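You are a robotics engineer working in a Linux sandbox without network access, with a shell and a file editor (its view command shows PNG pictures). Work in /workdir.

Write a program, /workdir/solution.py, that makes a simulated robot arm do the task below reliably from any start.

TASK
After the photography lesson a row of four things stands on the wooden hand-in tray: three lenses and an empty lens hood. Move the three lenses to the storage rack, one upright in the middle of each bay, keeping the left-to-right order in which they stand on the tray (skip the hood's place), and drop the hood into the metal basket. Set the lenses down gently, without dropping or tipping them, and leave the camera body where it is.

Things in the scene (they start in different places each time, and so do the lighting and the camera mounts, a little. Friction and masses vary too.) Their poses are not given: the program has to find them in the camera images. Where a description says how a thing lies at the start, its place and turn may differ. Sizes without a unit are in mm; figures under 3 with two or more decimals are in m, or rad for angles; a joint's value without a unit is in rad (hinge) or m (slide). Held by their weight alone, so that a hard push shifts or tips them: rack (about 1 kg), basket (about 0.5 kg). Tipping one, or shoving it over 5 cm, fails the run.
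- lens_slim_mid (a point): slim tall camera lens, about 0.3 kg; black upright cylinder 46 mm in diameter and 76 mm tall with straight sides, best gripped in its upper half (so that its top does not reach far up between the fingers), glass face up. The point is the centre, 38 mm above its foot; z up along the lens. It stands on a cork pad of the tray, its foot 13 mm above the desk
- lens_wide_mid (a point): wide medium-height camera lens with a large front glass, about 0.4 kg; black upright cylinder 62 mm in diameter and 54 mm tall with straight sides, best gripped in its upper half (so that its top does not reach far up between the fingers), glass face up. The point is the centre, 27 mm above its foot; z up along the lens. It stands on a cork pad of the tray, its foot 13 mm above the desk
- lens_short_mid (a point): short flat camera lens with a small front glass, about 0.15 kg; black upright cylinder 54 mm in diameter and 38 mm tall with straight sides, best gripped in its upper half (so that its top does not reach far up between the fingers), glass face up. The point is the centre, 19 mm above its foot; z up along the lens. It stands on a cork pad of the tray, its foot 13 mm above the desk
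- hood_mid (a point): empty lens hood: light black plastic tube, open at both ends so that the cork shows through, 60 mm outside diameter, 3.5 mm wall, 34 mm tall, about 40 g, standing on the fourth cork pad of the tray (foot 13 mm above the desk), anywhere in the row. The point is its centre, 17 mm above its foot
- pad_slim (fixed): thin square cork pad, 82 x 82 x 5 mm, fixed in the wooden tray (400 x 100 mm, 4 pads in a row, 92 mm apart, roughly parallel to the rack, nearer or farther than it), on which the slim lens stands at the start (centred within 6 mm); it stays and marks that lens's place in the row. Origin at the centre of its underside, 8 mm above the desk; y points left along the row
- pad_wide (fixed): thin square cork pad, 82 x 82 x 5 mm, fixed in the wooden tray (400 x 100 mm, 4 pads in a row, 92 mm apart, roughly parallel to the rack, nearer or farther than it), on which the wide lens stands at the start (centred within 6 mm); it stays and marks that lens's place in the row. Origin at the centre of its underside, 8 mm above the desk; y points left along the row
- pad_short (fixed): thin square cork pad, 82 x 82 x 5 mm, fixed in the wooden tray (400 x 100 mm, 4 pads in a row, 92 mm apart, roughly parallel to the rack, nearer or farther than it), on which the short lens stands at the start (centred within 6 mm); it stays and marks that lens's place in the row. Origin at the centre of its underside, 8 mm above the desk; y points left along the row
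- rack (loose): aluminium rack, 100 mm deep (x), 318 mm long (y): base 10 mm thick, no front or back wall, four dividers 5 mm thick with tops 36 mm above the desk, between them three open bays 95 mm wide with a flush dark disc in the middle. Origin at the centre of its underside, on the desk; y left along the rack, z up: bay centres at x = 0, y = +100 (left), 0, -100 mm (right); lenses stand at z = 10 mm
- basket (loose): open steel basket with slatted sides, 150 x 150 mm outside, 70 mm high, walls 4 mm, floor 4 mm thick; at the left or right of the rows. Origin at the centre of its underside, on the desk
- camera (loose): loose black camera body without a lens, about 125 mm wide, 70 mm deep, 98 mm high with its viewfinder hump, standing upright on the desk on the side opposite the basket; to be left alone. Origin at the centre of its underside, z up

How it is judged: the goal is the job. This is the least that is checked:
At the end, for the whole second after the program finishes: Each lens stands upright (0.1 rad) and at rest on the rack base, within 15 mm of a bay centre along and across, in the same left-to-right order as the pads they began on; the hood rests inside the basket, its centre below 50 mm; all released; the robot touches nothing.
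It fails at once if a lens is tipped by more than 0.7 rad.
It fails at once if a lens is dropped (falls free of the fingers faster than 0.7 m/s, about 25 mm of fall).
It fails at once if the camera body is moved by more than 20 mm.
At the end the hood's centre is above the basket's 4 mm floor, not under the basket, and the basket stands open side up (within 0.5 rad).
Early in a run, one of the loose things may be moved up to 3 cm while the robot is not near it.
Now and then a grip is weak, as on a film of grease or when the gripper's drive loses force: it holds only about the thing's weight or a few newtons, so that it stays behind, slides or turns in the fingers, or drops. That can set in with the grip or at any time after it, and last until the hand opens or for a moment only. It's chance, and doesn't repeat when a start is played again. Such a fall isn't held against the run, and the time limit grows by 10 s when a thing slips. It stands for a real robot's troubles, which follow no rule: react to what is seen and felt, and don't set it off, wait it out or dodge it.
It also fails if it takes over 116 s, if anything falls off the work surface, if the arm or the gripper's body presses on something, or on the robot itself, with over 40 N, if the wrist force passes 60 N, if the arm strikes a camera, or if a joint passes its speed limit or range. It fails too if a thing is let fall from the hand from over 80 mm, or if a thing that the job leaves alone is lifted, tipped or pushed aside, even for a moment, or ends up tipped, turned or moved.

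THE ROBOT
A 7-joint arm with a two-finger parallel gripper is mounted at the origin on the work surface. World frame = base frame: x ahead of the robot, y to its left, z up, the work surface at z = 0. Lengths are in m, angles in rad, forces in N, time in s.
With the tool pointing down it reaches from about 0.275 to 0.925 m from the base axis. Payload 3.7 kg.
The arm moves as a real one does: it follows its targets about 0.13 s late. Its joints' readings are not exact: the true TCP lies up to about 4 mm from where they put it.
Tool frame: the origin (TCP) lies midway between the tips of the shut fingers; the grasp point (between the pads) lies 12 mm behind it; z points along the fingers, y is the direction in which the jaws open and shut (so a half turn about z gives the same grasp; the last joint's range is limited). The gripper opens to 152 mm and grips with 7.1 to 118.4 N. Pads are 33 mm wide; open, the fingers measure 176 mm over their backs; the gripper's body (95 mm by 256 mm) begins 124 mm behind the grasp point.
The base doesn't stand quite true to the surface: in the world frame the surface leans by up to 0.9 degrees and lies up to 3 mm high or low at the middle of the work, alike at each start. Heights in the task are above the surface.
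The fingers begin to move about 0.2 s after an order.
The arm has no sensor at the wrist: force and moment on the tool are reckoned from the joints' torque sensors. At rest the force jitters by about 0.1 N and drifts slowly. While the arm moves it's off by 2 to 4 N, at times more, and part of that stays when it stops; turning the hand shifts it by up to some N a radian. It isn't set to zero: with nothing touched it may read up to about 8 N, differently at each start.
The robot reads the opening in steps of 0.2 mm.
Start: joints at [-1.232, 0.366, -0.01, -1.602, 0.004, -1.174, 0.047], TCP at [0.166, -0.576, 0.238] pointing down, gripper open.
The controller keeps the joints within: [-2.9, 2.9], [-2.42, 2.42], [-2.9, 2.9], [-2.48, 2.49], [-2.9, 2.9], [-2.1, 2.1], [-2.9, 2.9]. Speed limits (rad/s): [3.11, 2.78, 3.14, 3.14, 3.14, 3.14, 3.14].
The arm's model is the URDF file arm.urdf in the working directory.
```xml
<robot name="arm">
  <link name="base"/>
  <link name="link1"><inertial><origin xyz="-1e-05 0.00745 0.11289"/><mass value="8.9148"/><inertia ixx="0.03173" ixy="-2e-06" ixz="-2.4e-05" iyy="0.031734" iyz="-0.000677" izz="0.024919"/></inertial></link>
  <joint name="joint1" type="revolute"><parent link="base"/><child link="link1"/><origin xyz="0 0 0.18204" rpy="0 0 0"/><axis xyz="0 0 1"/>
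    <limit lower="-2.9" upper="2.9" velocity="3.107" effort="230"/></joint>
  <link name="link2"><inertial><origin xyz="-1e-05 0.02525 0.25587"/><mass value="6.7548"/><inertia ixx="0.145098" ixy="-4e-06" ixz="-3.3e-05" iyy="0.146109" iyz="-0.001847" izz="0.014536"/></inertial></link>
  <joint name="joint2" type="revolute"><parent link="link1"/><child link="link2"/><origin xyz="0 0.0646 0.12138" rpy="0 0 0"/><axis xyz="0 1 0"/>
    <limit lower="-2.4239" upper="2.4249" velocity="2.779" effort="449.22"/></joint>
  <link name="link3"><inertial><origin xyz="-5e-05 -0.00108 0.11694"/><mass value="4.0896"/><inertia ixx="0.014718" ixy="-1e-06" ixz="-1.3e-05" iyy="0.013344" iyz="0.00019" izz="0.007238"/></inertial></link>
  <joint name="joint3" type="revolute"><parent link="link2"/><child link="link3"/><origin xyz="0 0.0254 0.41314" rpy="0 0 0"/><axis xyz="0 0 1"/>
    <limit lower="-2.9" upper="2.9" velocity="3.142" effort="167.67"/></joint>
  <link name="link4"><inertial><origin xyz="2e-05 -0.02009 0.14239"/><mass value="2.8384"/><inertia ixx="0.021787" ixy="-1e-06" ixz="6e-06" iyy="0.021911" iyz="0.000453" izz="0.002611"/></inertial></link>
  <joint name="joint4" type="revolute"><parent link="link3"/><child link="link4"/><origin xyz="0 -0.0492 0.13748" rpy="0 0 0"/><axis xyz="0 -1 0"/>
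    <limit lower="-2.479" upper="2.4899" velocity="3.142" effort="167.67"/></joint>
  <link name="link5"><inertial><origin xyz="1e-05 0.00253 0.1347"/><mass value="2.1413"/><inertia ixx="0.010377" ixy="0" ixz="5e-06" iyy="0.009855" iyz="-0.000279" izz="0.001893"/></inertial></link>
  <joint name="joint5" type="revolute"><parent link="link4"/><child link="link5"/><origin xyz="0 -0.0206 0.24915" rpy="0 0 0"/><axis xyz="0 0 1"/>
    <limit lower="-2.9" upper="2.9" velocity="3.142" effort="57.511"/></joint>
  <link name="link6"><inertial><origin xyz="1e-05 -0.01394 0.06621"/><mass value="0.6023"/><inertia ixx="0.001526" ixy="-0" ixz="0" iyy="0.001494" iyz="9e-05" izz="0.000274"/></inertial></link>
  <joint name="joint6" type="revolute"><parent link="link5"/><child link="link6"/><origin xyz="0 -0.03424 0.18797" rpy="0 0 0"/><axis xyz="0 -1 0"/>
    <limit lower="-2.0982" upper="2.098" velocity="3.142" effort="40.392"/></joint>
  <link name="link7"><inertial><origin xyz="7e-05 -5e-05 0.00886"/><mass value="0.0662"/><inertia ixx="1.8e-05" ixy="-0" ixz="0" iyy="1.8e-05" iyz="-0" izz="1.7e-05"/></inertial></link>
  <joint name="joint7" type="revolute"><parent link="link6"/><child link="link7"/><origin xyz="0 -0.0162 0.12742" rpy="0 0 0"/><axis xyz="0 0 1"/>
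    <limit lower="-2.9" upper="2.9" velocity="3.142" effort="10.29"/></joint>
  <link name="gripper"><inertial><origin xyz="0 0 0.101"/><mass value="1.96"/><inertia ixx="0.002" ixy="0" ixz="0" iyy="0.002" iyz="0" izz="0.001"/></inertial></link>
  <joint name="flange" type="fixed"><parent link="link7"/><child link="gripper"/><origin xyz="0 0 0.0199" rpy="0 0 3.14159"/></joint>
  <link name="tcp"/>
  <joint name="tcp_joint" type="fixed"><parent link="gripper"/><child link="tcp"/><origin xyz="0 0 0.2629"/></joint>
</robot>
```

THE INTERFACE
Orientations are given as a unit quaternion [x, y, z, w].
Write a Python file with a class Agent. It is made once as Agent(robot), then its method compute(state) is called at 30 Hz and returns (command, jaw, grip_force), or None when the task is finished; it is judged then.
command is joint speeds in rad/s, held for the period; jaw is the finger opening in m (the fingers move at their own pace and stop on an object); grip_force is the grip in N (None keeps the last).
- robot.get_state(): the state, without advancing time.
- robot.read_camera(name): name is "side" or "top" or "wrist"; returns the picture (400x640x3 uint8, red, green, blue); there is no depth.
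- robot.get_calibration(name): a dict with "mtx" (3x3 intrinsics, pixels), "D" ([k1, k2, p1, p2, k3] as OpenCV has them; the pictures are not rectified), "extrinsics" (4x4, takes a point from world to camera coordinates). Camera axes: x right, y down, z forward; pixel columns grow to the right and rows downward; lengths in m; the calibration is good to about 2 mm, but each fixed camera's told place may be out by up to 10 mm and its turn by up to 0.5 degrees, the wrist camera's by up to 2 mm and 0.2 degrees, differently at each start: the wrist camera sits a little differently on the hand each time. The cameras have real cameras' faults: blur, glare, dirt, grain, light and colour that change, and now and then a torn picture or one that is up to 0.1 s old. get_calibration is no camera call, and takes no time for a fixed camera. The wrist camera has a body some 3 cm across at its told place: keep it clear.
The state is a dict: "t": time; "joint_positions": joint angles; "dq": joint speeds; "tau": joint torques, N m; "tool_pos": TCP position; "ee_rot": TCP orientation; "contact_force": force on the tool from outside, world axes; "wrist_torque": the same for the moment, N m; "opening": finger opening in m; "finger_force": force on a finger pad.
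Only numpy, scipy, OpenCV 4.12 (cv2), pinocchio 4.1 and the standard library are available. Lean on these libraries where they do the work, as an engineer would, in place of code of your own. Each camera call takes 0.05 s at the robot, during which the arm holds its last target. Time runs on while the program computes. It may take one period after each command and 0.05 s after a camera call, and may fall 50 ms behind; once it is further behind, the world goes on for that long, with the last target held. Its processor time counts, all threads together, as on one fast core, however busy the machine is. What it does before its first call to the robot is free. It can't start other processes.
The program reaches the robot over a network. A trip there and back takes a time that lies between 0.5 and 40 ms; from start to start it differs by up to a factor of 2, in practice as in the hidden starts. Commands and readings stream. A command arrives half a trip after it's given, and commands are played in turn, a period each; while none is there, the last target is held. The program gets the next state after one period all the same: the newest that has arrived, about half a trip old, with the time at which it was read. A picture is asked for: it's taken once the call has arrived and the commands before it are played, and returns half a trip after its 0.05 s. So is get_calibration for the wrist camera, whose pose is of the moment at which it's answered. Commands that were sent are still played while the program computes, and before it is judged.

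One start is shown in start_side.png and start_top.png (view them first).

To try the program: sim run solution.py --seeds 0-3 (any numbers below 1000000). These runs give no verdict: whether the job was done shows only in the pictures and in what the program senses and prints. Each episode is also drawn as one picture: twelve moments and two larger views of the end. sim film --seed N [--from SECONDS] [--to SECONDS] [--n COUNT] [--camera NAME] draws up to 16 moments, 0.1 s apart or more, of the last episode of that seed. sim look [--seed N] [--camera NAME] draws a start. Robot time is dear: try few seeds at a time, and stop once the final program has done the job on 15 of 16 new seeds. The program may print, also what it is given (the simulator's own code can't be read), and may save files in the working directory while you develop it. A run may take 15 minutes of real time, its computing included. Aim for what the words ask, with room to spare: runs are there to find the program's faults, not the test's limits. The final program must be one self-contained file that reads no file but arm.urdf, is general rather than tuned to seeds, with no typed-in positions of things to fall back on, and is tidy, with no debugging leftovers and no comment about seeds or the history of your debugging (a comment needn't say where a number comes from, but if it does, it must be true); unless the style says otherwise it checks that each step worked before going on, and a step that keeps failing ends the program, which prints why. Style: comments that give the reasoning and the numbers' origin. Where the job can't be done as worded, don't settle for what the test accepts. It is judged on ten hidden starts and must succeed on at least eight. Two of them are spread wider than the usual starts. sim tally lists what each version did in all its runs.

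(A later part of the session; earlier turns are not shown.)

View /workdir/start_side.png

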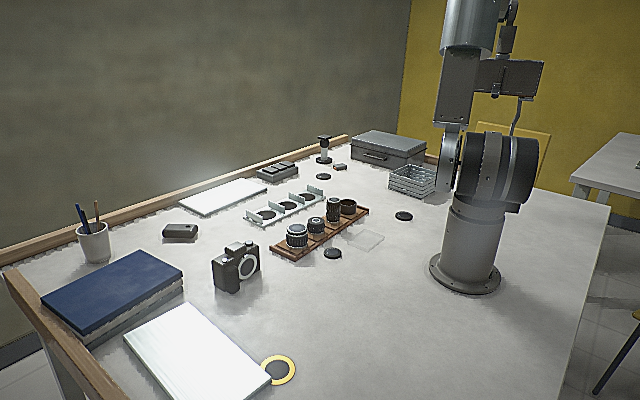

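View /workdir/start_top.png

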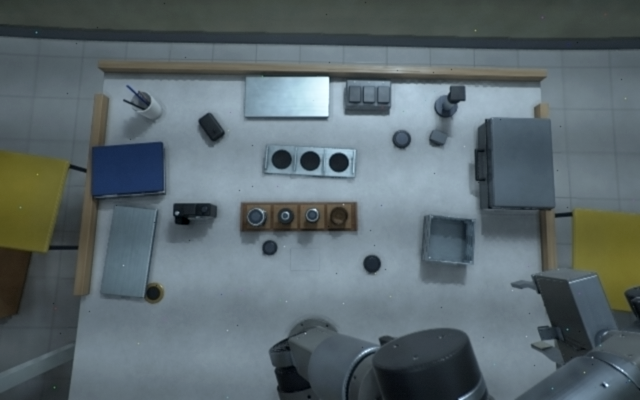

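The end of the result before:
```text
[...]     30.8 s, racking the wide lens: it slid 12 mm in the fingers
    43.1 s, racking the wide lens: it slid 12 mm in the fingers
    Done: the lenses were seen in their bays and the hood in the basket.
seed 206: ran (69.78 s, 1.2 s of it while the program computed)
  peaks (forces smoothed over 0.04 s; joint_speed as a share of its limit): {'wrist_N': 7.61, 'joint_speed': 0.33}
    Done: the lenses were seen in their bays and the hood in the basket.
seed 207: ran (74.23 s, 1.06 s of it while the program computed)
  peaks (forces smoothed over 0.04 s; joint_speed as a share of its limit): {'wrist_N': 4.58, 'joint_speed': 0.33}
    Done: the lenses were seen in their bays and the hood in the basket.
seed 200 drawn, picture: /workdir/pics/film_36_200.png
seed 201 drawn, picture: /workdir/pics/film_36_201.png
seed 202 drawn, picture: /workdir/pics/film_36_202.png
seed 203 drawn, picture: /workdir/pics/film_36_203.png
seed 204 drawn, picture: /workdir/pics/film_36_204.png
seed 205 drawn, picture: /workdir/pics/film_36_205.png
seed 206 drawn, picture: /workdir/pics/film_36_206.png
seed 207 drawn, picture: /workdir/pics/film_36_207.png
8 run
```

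```bash
cd /workdir; f=$(sim film --seed 204 --from 61 --to 91 --n 16 --camera wrist | awk '{print $2}'); cp $f m.png; sim run solution.py --seeds 208-215 | grep -v "printed:"
```

View /workdir/m.png

```text
seed 208: ran (67.08 s, 1.04 s of it while the program computed)
  peaks (forces smoothed over 0.04 s; joint_speed as a share of its limit): {'wrist_N': 5.81, 'joint_speed': 0.44}
    Done: the lenses were seen in their bays and the hood in the basket.
seed 209: ran (70.23 s, 1.09 s of it while the program computed)
  peaks (forces smoothed over 0.04 s; joint_speed as a share of its limit): {'wrist_N': 9.48, 'joint_speed': 0.58}
    Done: the lenses were seen in their bays and the hood in the basket.
seed 210: ran (80.47 s, 1.07 s of it while the program computed)
  peaks (forces smoothed over 0.04 s; joint_speed as a share of its limit): {'wrist_N': 11.19, 'joint_speed': 0.59}
    57.1 s, putting the hood in the basket: it slipped out of the fingers
    Done: the lenses were seen in their bays and the hood in the basket.
seed 211: ran (70.58 s, 1.13 s of it while the program computed)
  peaks (forces smoothed over 0.04 s; joint_speed as a share of its limit): {'wrist_N': 5.36, 'joint_speed': 0.36}
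    Done: the lenses were seen in their bays and the hood in the basket.
seed 212: ran (68.17 s, 1.1 s of it while the program computed)
  peaks (forces smoothed over 0.04 s; joint_speed as a share of its limit): {'wrist_N': 9.44, 'joint_speed': 0.57}
    Done: the lenses were seen in their bays and the hood in the basket.
seed 213: ran (72.32 s, 1.12 s of it while the program computed)
  peaks (forces smoothed over 0.04 s; joint_speed as a share of its limit): {'wrist_N': 8.11, 'joint_speed': 0.42}
    Done: the lenses were seen in their bays and the hood in the basket.
seed 214: ran (68.88 s, 1.1 s of it while the program computed)
  peaks (forces smoothed over 0.04 s; joint_speed as a share of its limit): {'wrist_N': 5.6, 'joint_speed': 0.37}
    Done: the lenses were seen in their bays and the hood in the basket.
seed 215: ran (68.98 s, 1.13 s of it while the program computed)
  peaks (forces smoothed over 0.04 s; joint_speed as a share of its limit): {'wrist_N': 5.27, 'joint_speed': 0.32}
    Done: the lenses were seen in their bays and the hood in the basket.
seed 208 drawn, picture: /workdir/pics/film_44_208.png
seed 209 drawn, picture: /workdir/pics/film_44_209.png
seed 210 drawn, picture: /workdir/pics/film_44_210.png
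seed 211 drawn, picture: /workdir/pics/film_44_211.png
seed 212 drawn, picture: /workdir/pics/film_44_212.png
seed 213 drawn, picture: /workdir/pics/film_44_213.png
seed 214 drawn, picture: /workdir/pics/film_44_214.png
seed 215 drawn, picture: /workdir/pics/film_44_215.png
8 run
```

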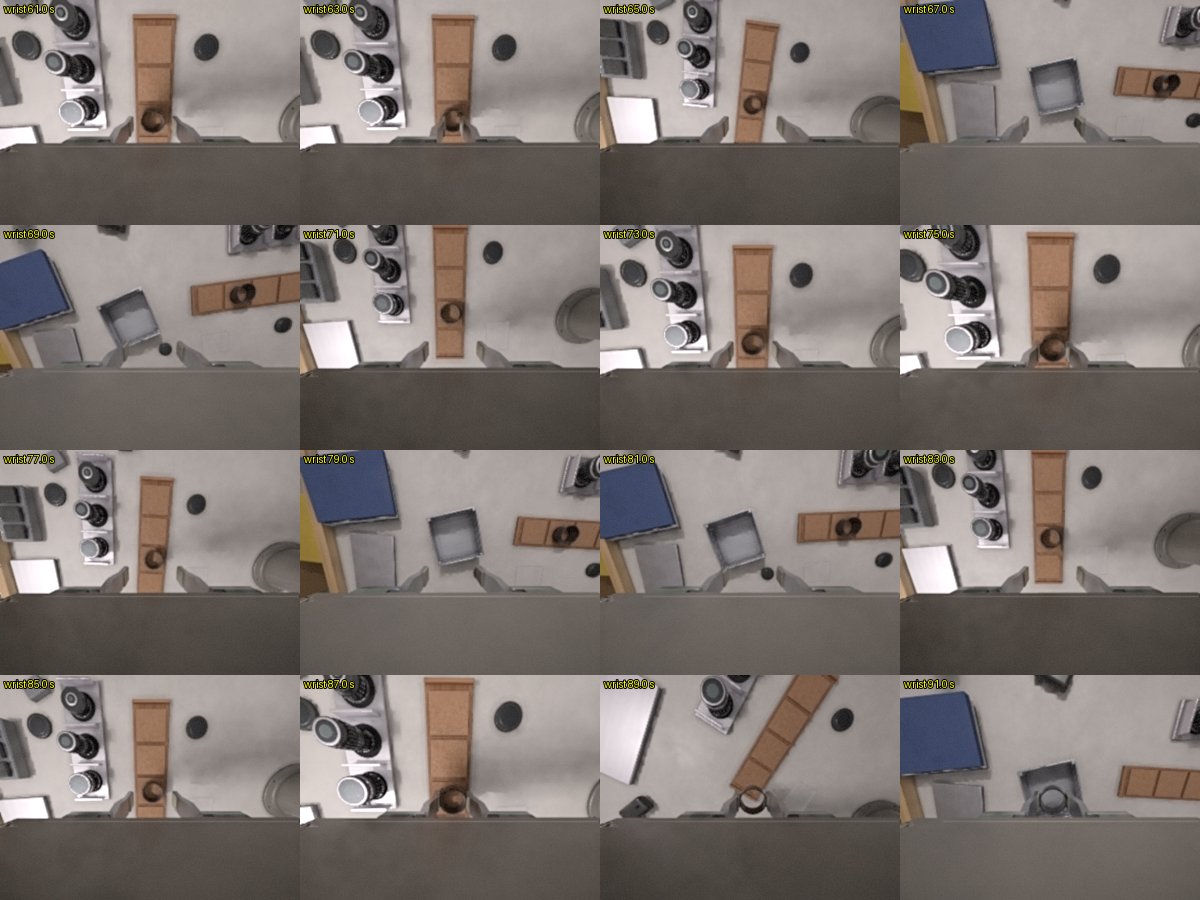

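```bash
cd /workdir; for s in $(seq 200 215); do f=$(sim look --seed $s --camera top | awk '{print $2}'); mv $f d/top_$s.png; done; python3 - <<'E'
import cv2,numpy as np,glob
for n,r in(('m.png',range(200,208)),('m2.png',range(208,216))):
    o=[]
    for s in r:
        f=cv2.imread(glob.glob(f'pics/film_*_{s}.png')[0]);a=cv2.imread(f'd/top_{s}.png')[115:275,160:480]
        a=np.clip(a*(220/np.percentile(a,98)),0,255).astype('uint8')
        R=lambda i,w:cv2.resize(i,(w,300),interpolation=cv2.INTER_CUBIC)
        o.append(np.hstack([R(a,600),R(f[805:985,720:1080],600),R(f[780:930,225:375],300)]))
    cv2.imwrite(n,np.vstack(o))
E
sim tally; grep -n -i "seed\|debug\|pickle" solution.py
```

View /workdir/m.png

View /workdir/m2.png

```text
version 1, p0.py: 1 runs, on seeds 1; peak wrist force 0 N, highest fall 0 mm, largest shift of a thing to be left alone 0 mm
version 2, p1.py: 4 runs, on seeds 0-3; peak wrist force 5 N, highest fall 0 mm, largest shift of a thing to be left alone 0 mm
version 3, dev.py: 2 runs, on seeds 0-1; peak wrist force 43 N, highest fall 7 mm, largest shift of a thing to be left alone 0 mm
version 4, dev.py: 6 runs, on seeds 2-7; peak wrist force 13 N, highest fall 4 mm, largest shift of a thing to be left alone 0 mm
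version 5, dev.py: 4 runs, on seeds 11,15,31,40; peak wrist force 21 N, highest fall 2 mm, largest shift of a thing to be left alone 0 mm
version 6, devf.py: 2 runs, on seeds 8-9; peak wrist force 21 N, highest fall 37 mm, largest shift of a thing to be left alone 0 mm
version 7, solution.py: 8 runs, on seeds 100-107; peak wrist force 13 N, highest fall 6 mm, largest shift of a thing to be left alone 0 mm
version 8, devb.py: 1 runs, on seeds 100; peak wrist force 3 N, highest fall 0 mm, largest shift of a thing to be left alone 0 mm
version 9, solution.py as it stands: 16 runs, on seeds 200-215; peak wrist force 16 N, highest fall 4 mm, largest shift of a thing to be left alone 0 mm
```

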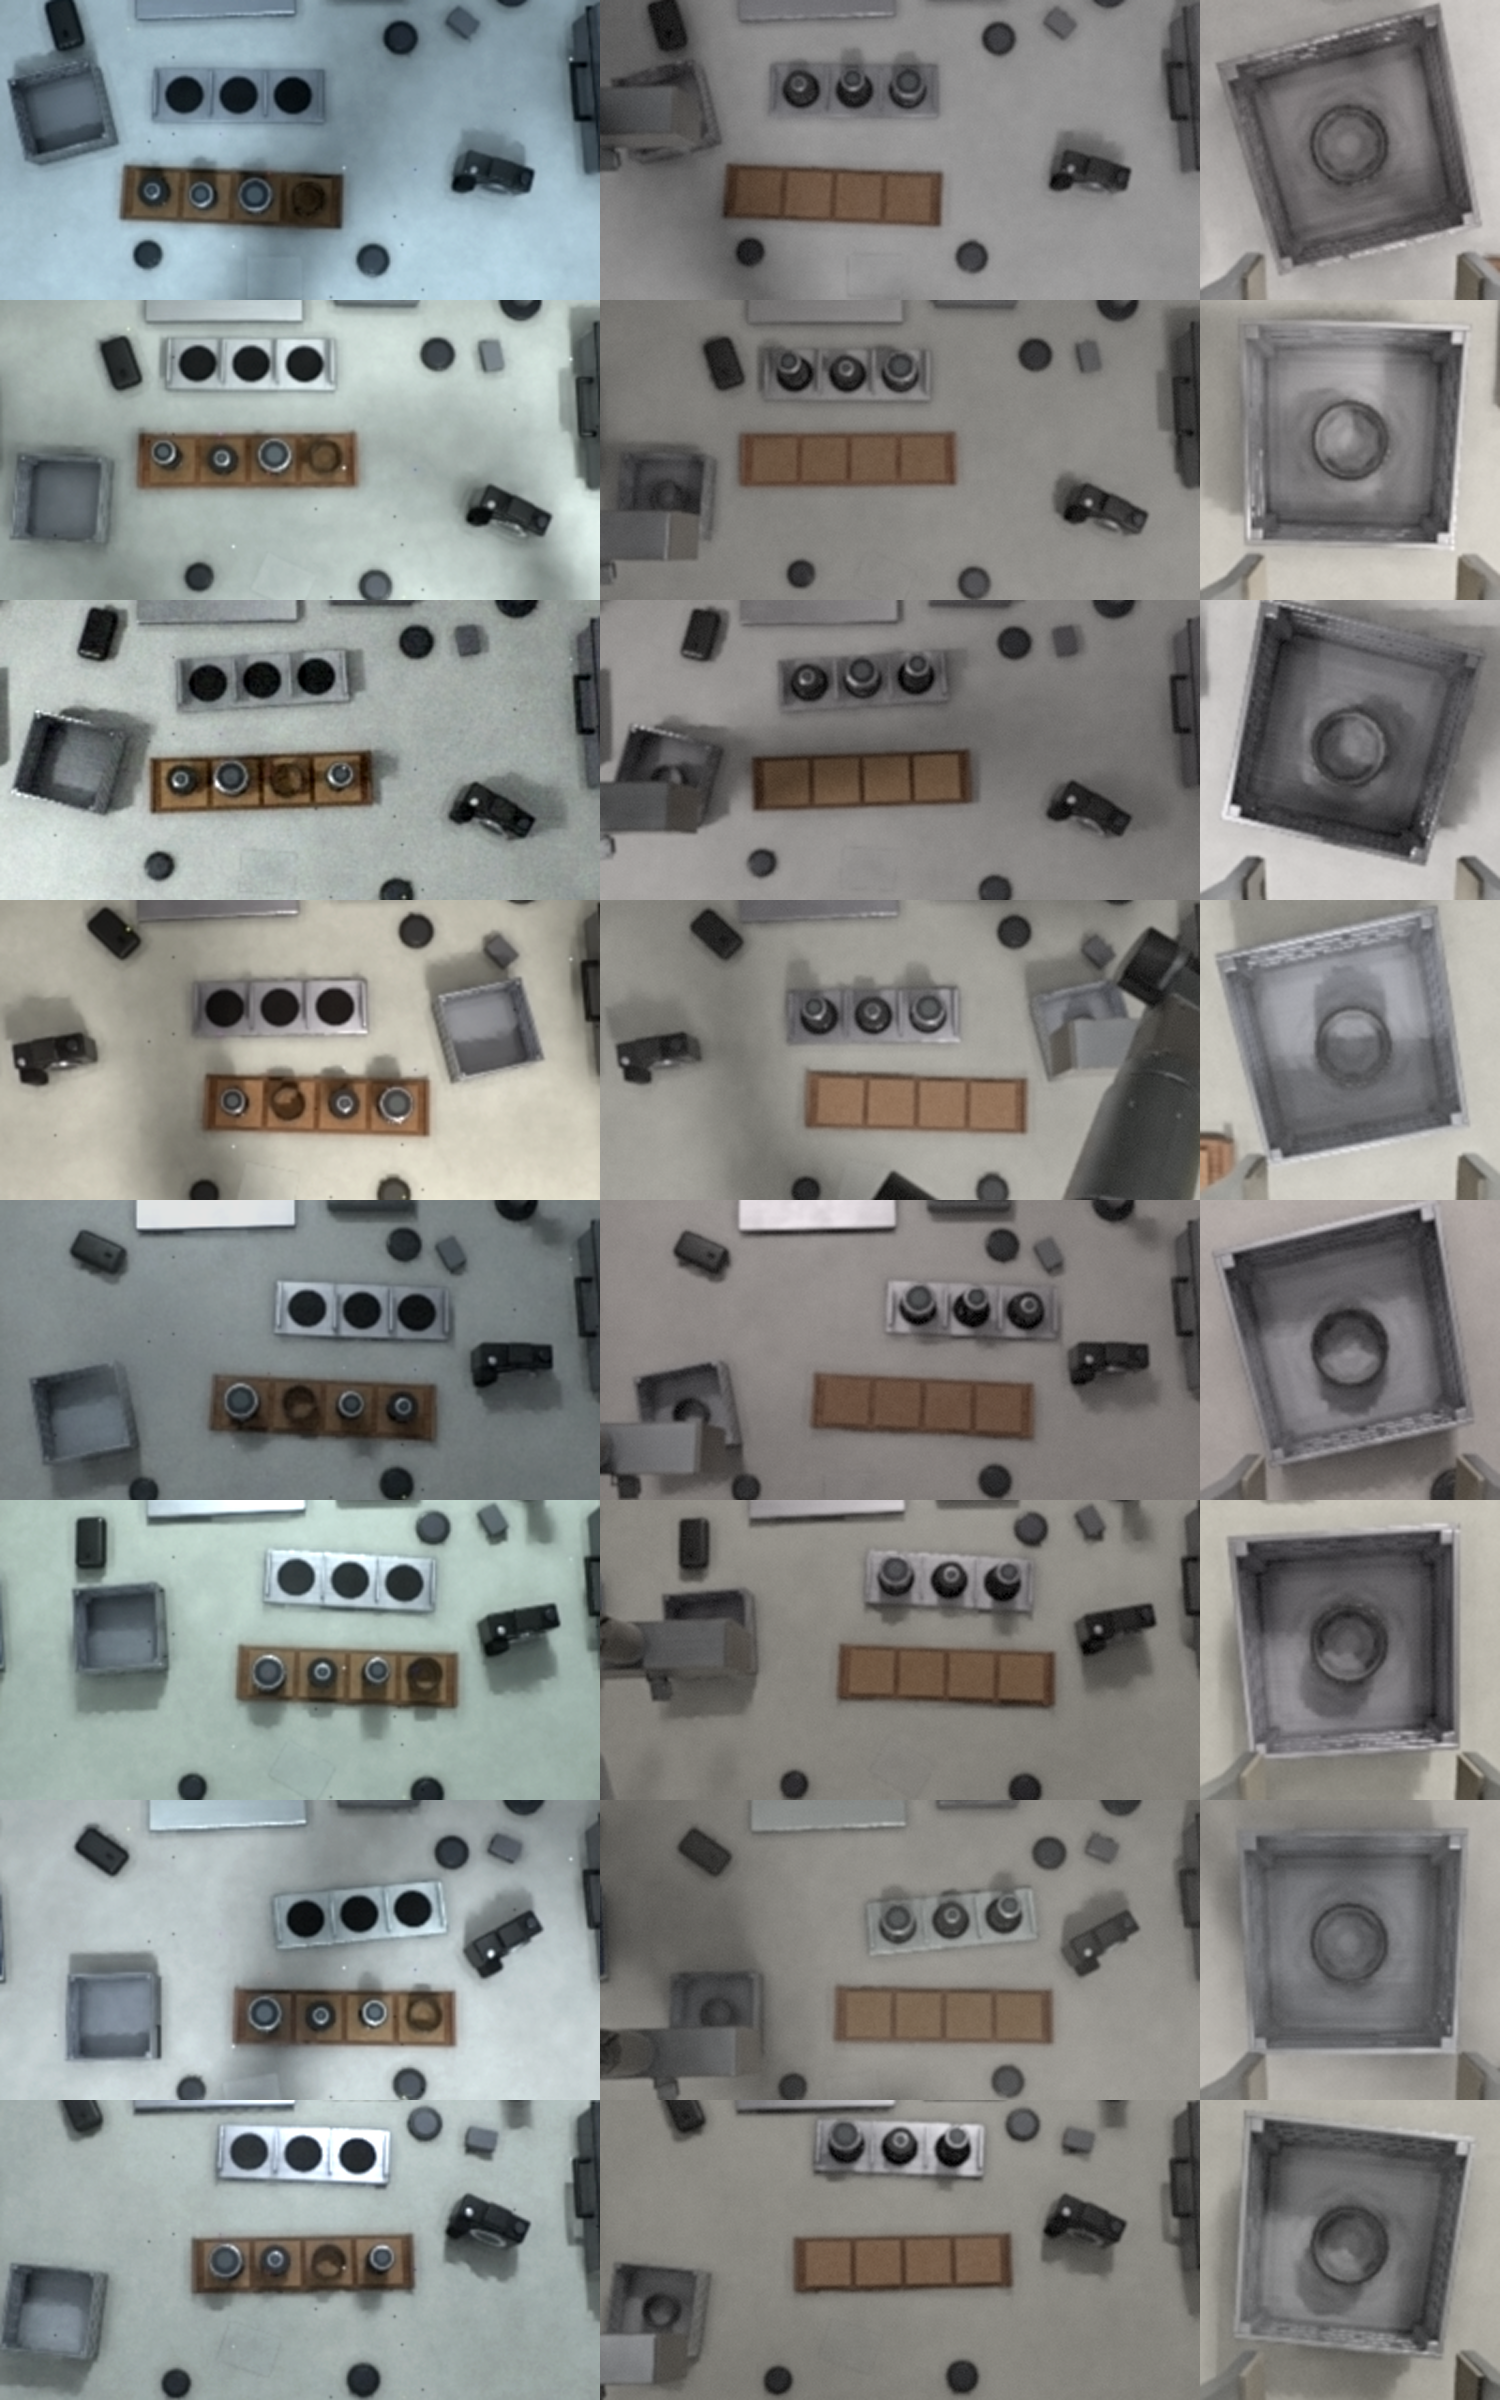

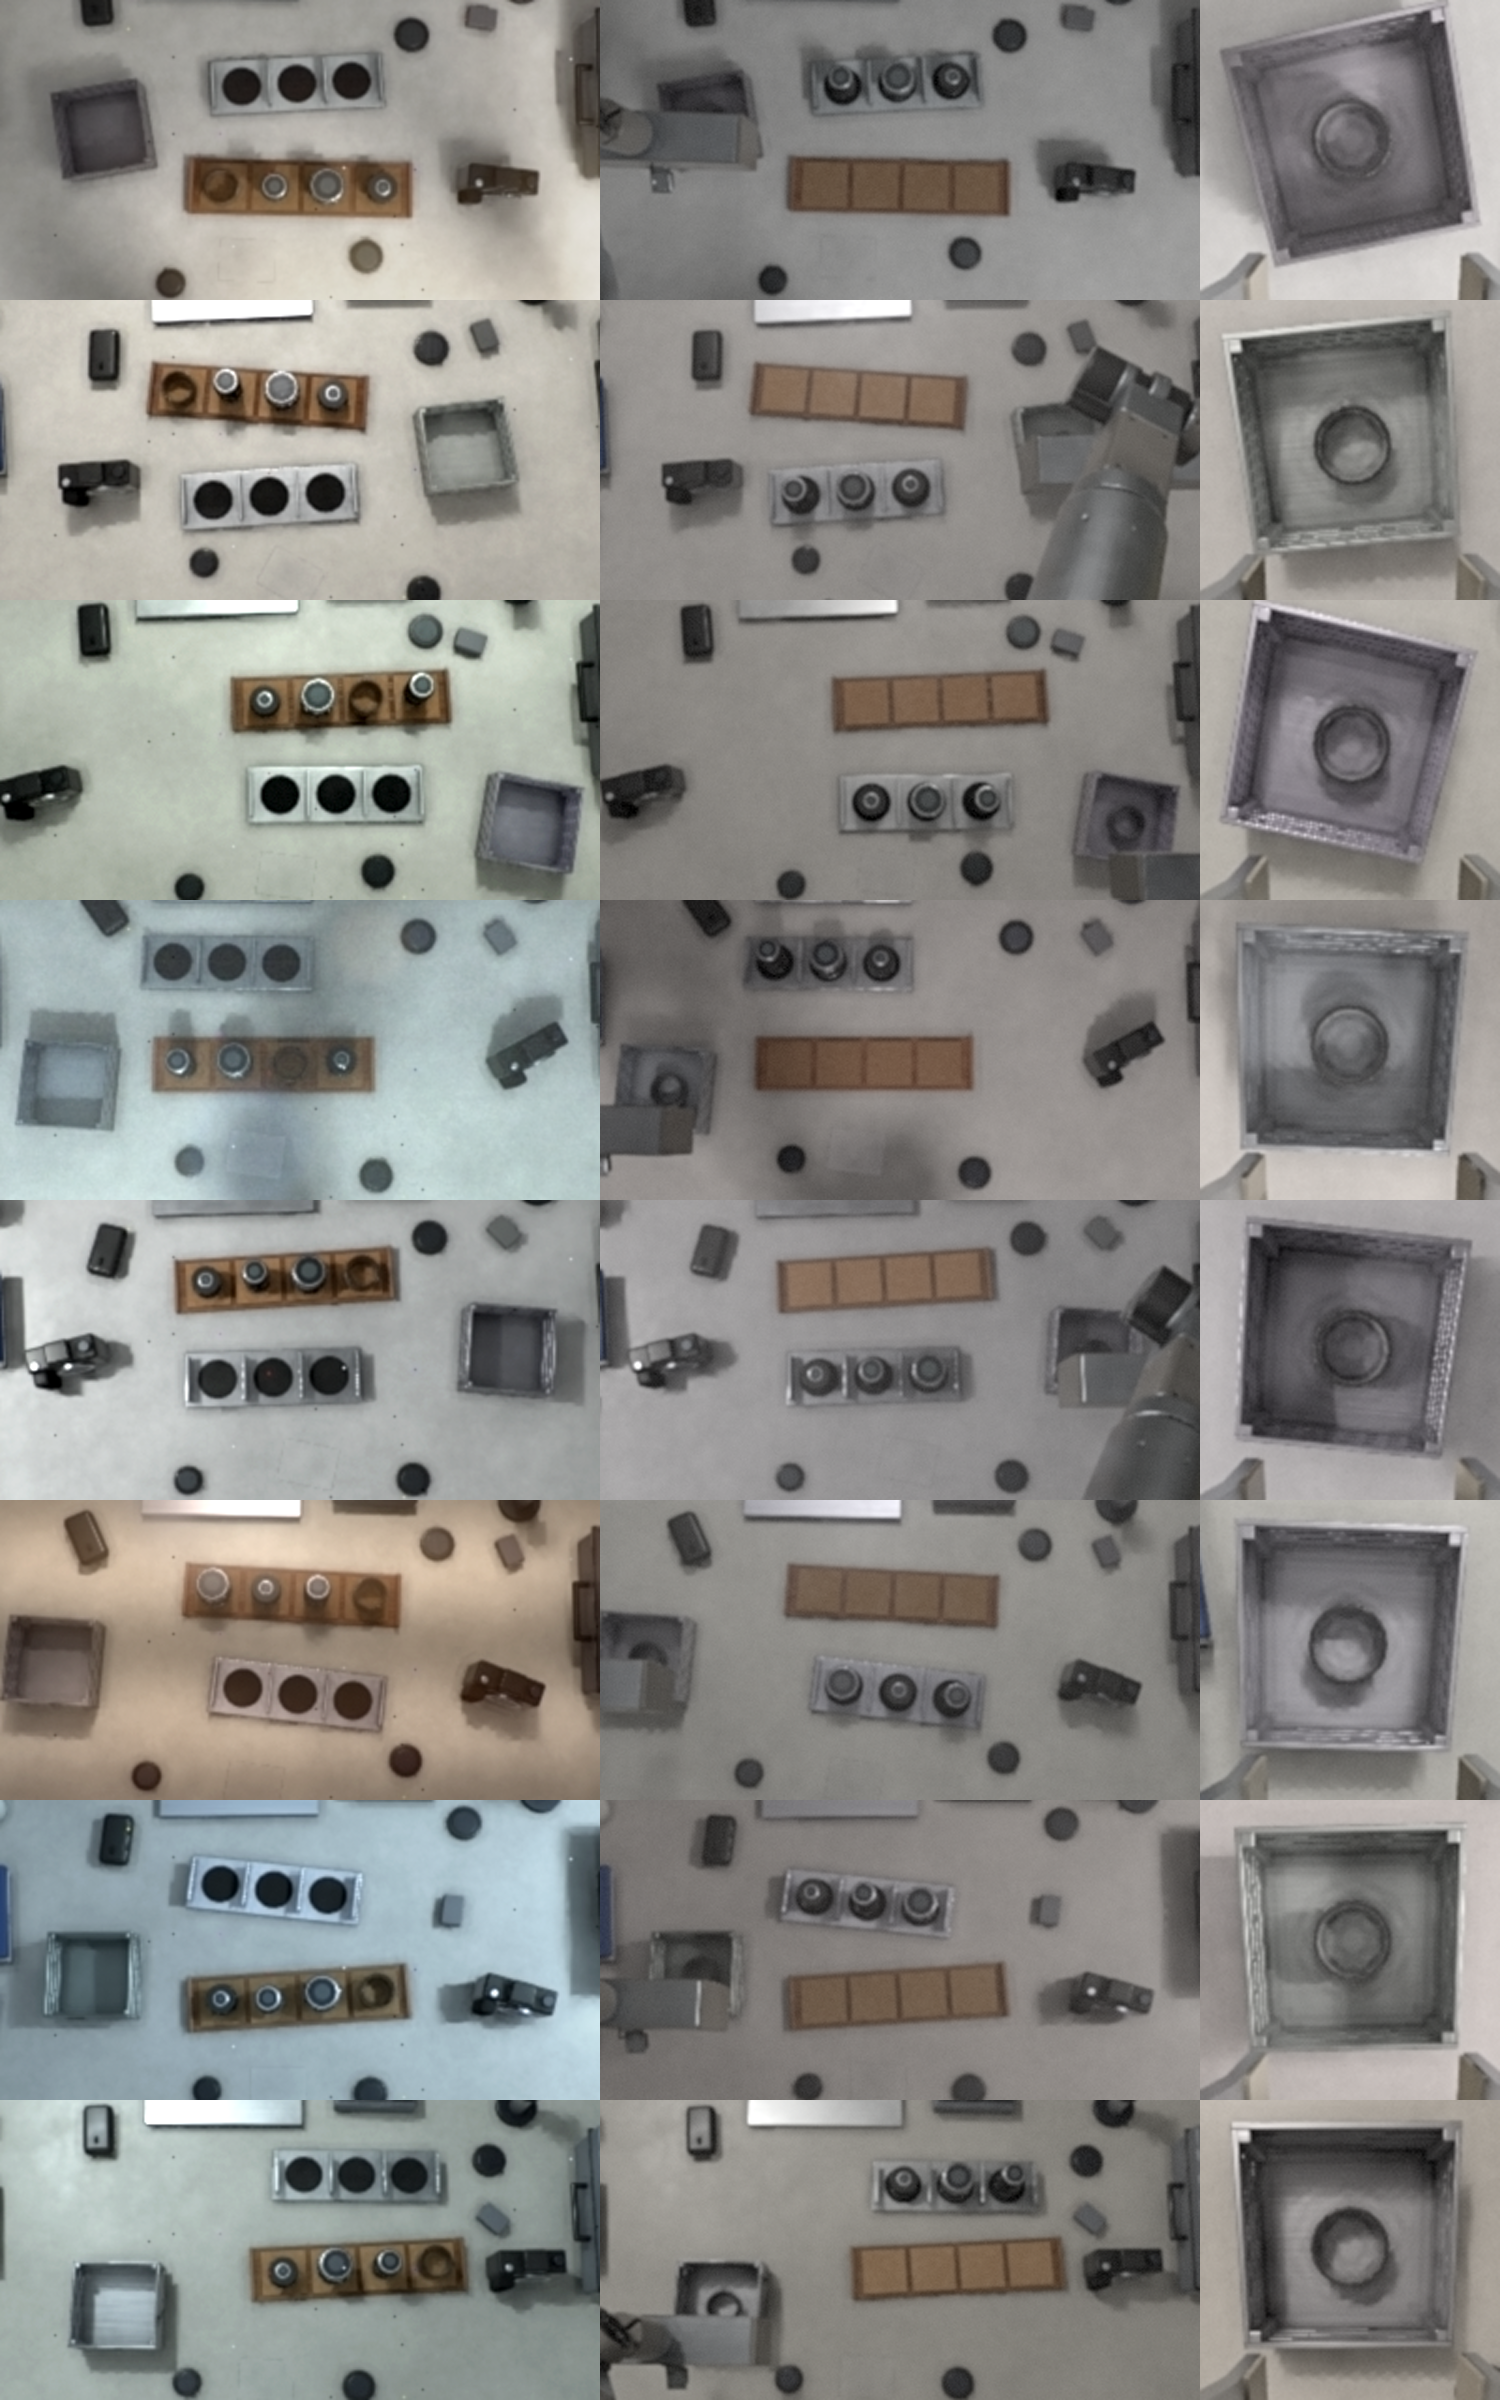

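```bash
cd /workdir; rm -rf d tops __pycache__ a b o m.png m2.png p0.py p1.py v[1-8].py dev.py devb.py devf.py dbg_tail.py fault_tail.py ed.py ends.py mon.py pl.py rd.py; ls; sim tally | tail -1
```

```text
arm.urdf
pics
solution.py
start_side.png
start_top.png
version 9, solution.py as it stands: 16 runs, on seeds 200-215; peak wrist force 16 N, highest fall 4 mm, largest shift of a thing to be left alone 0 mm
```

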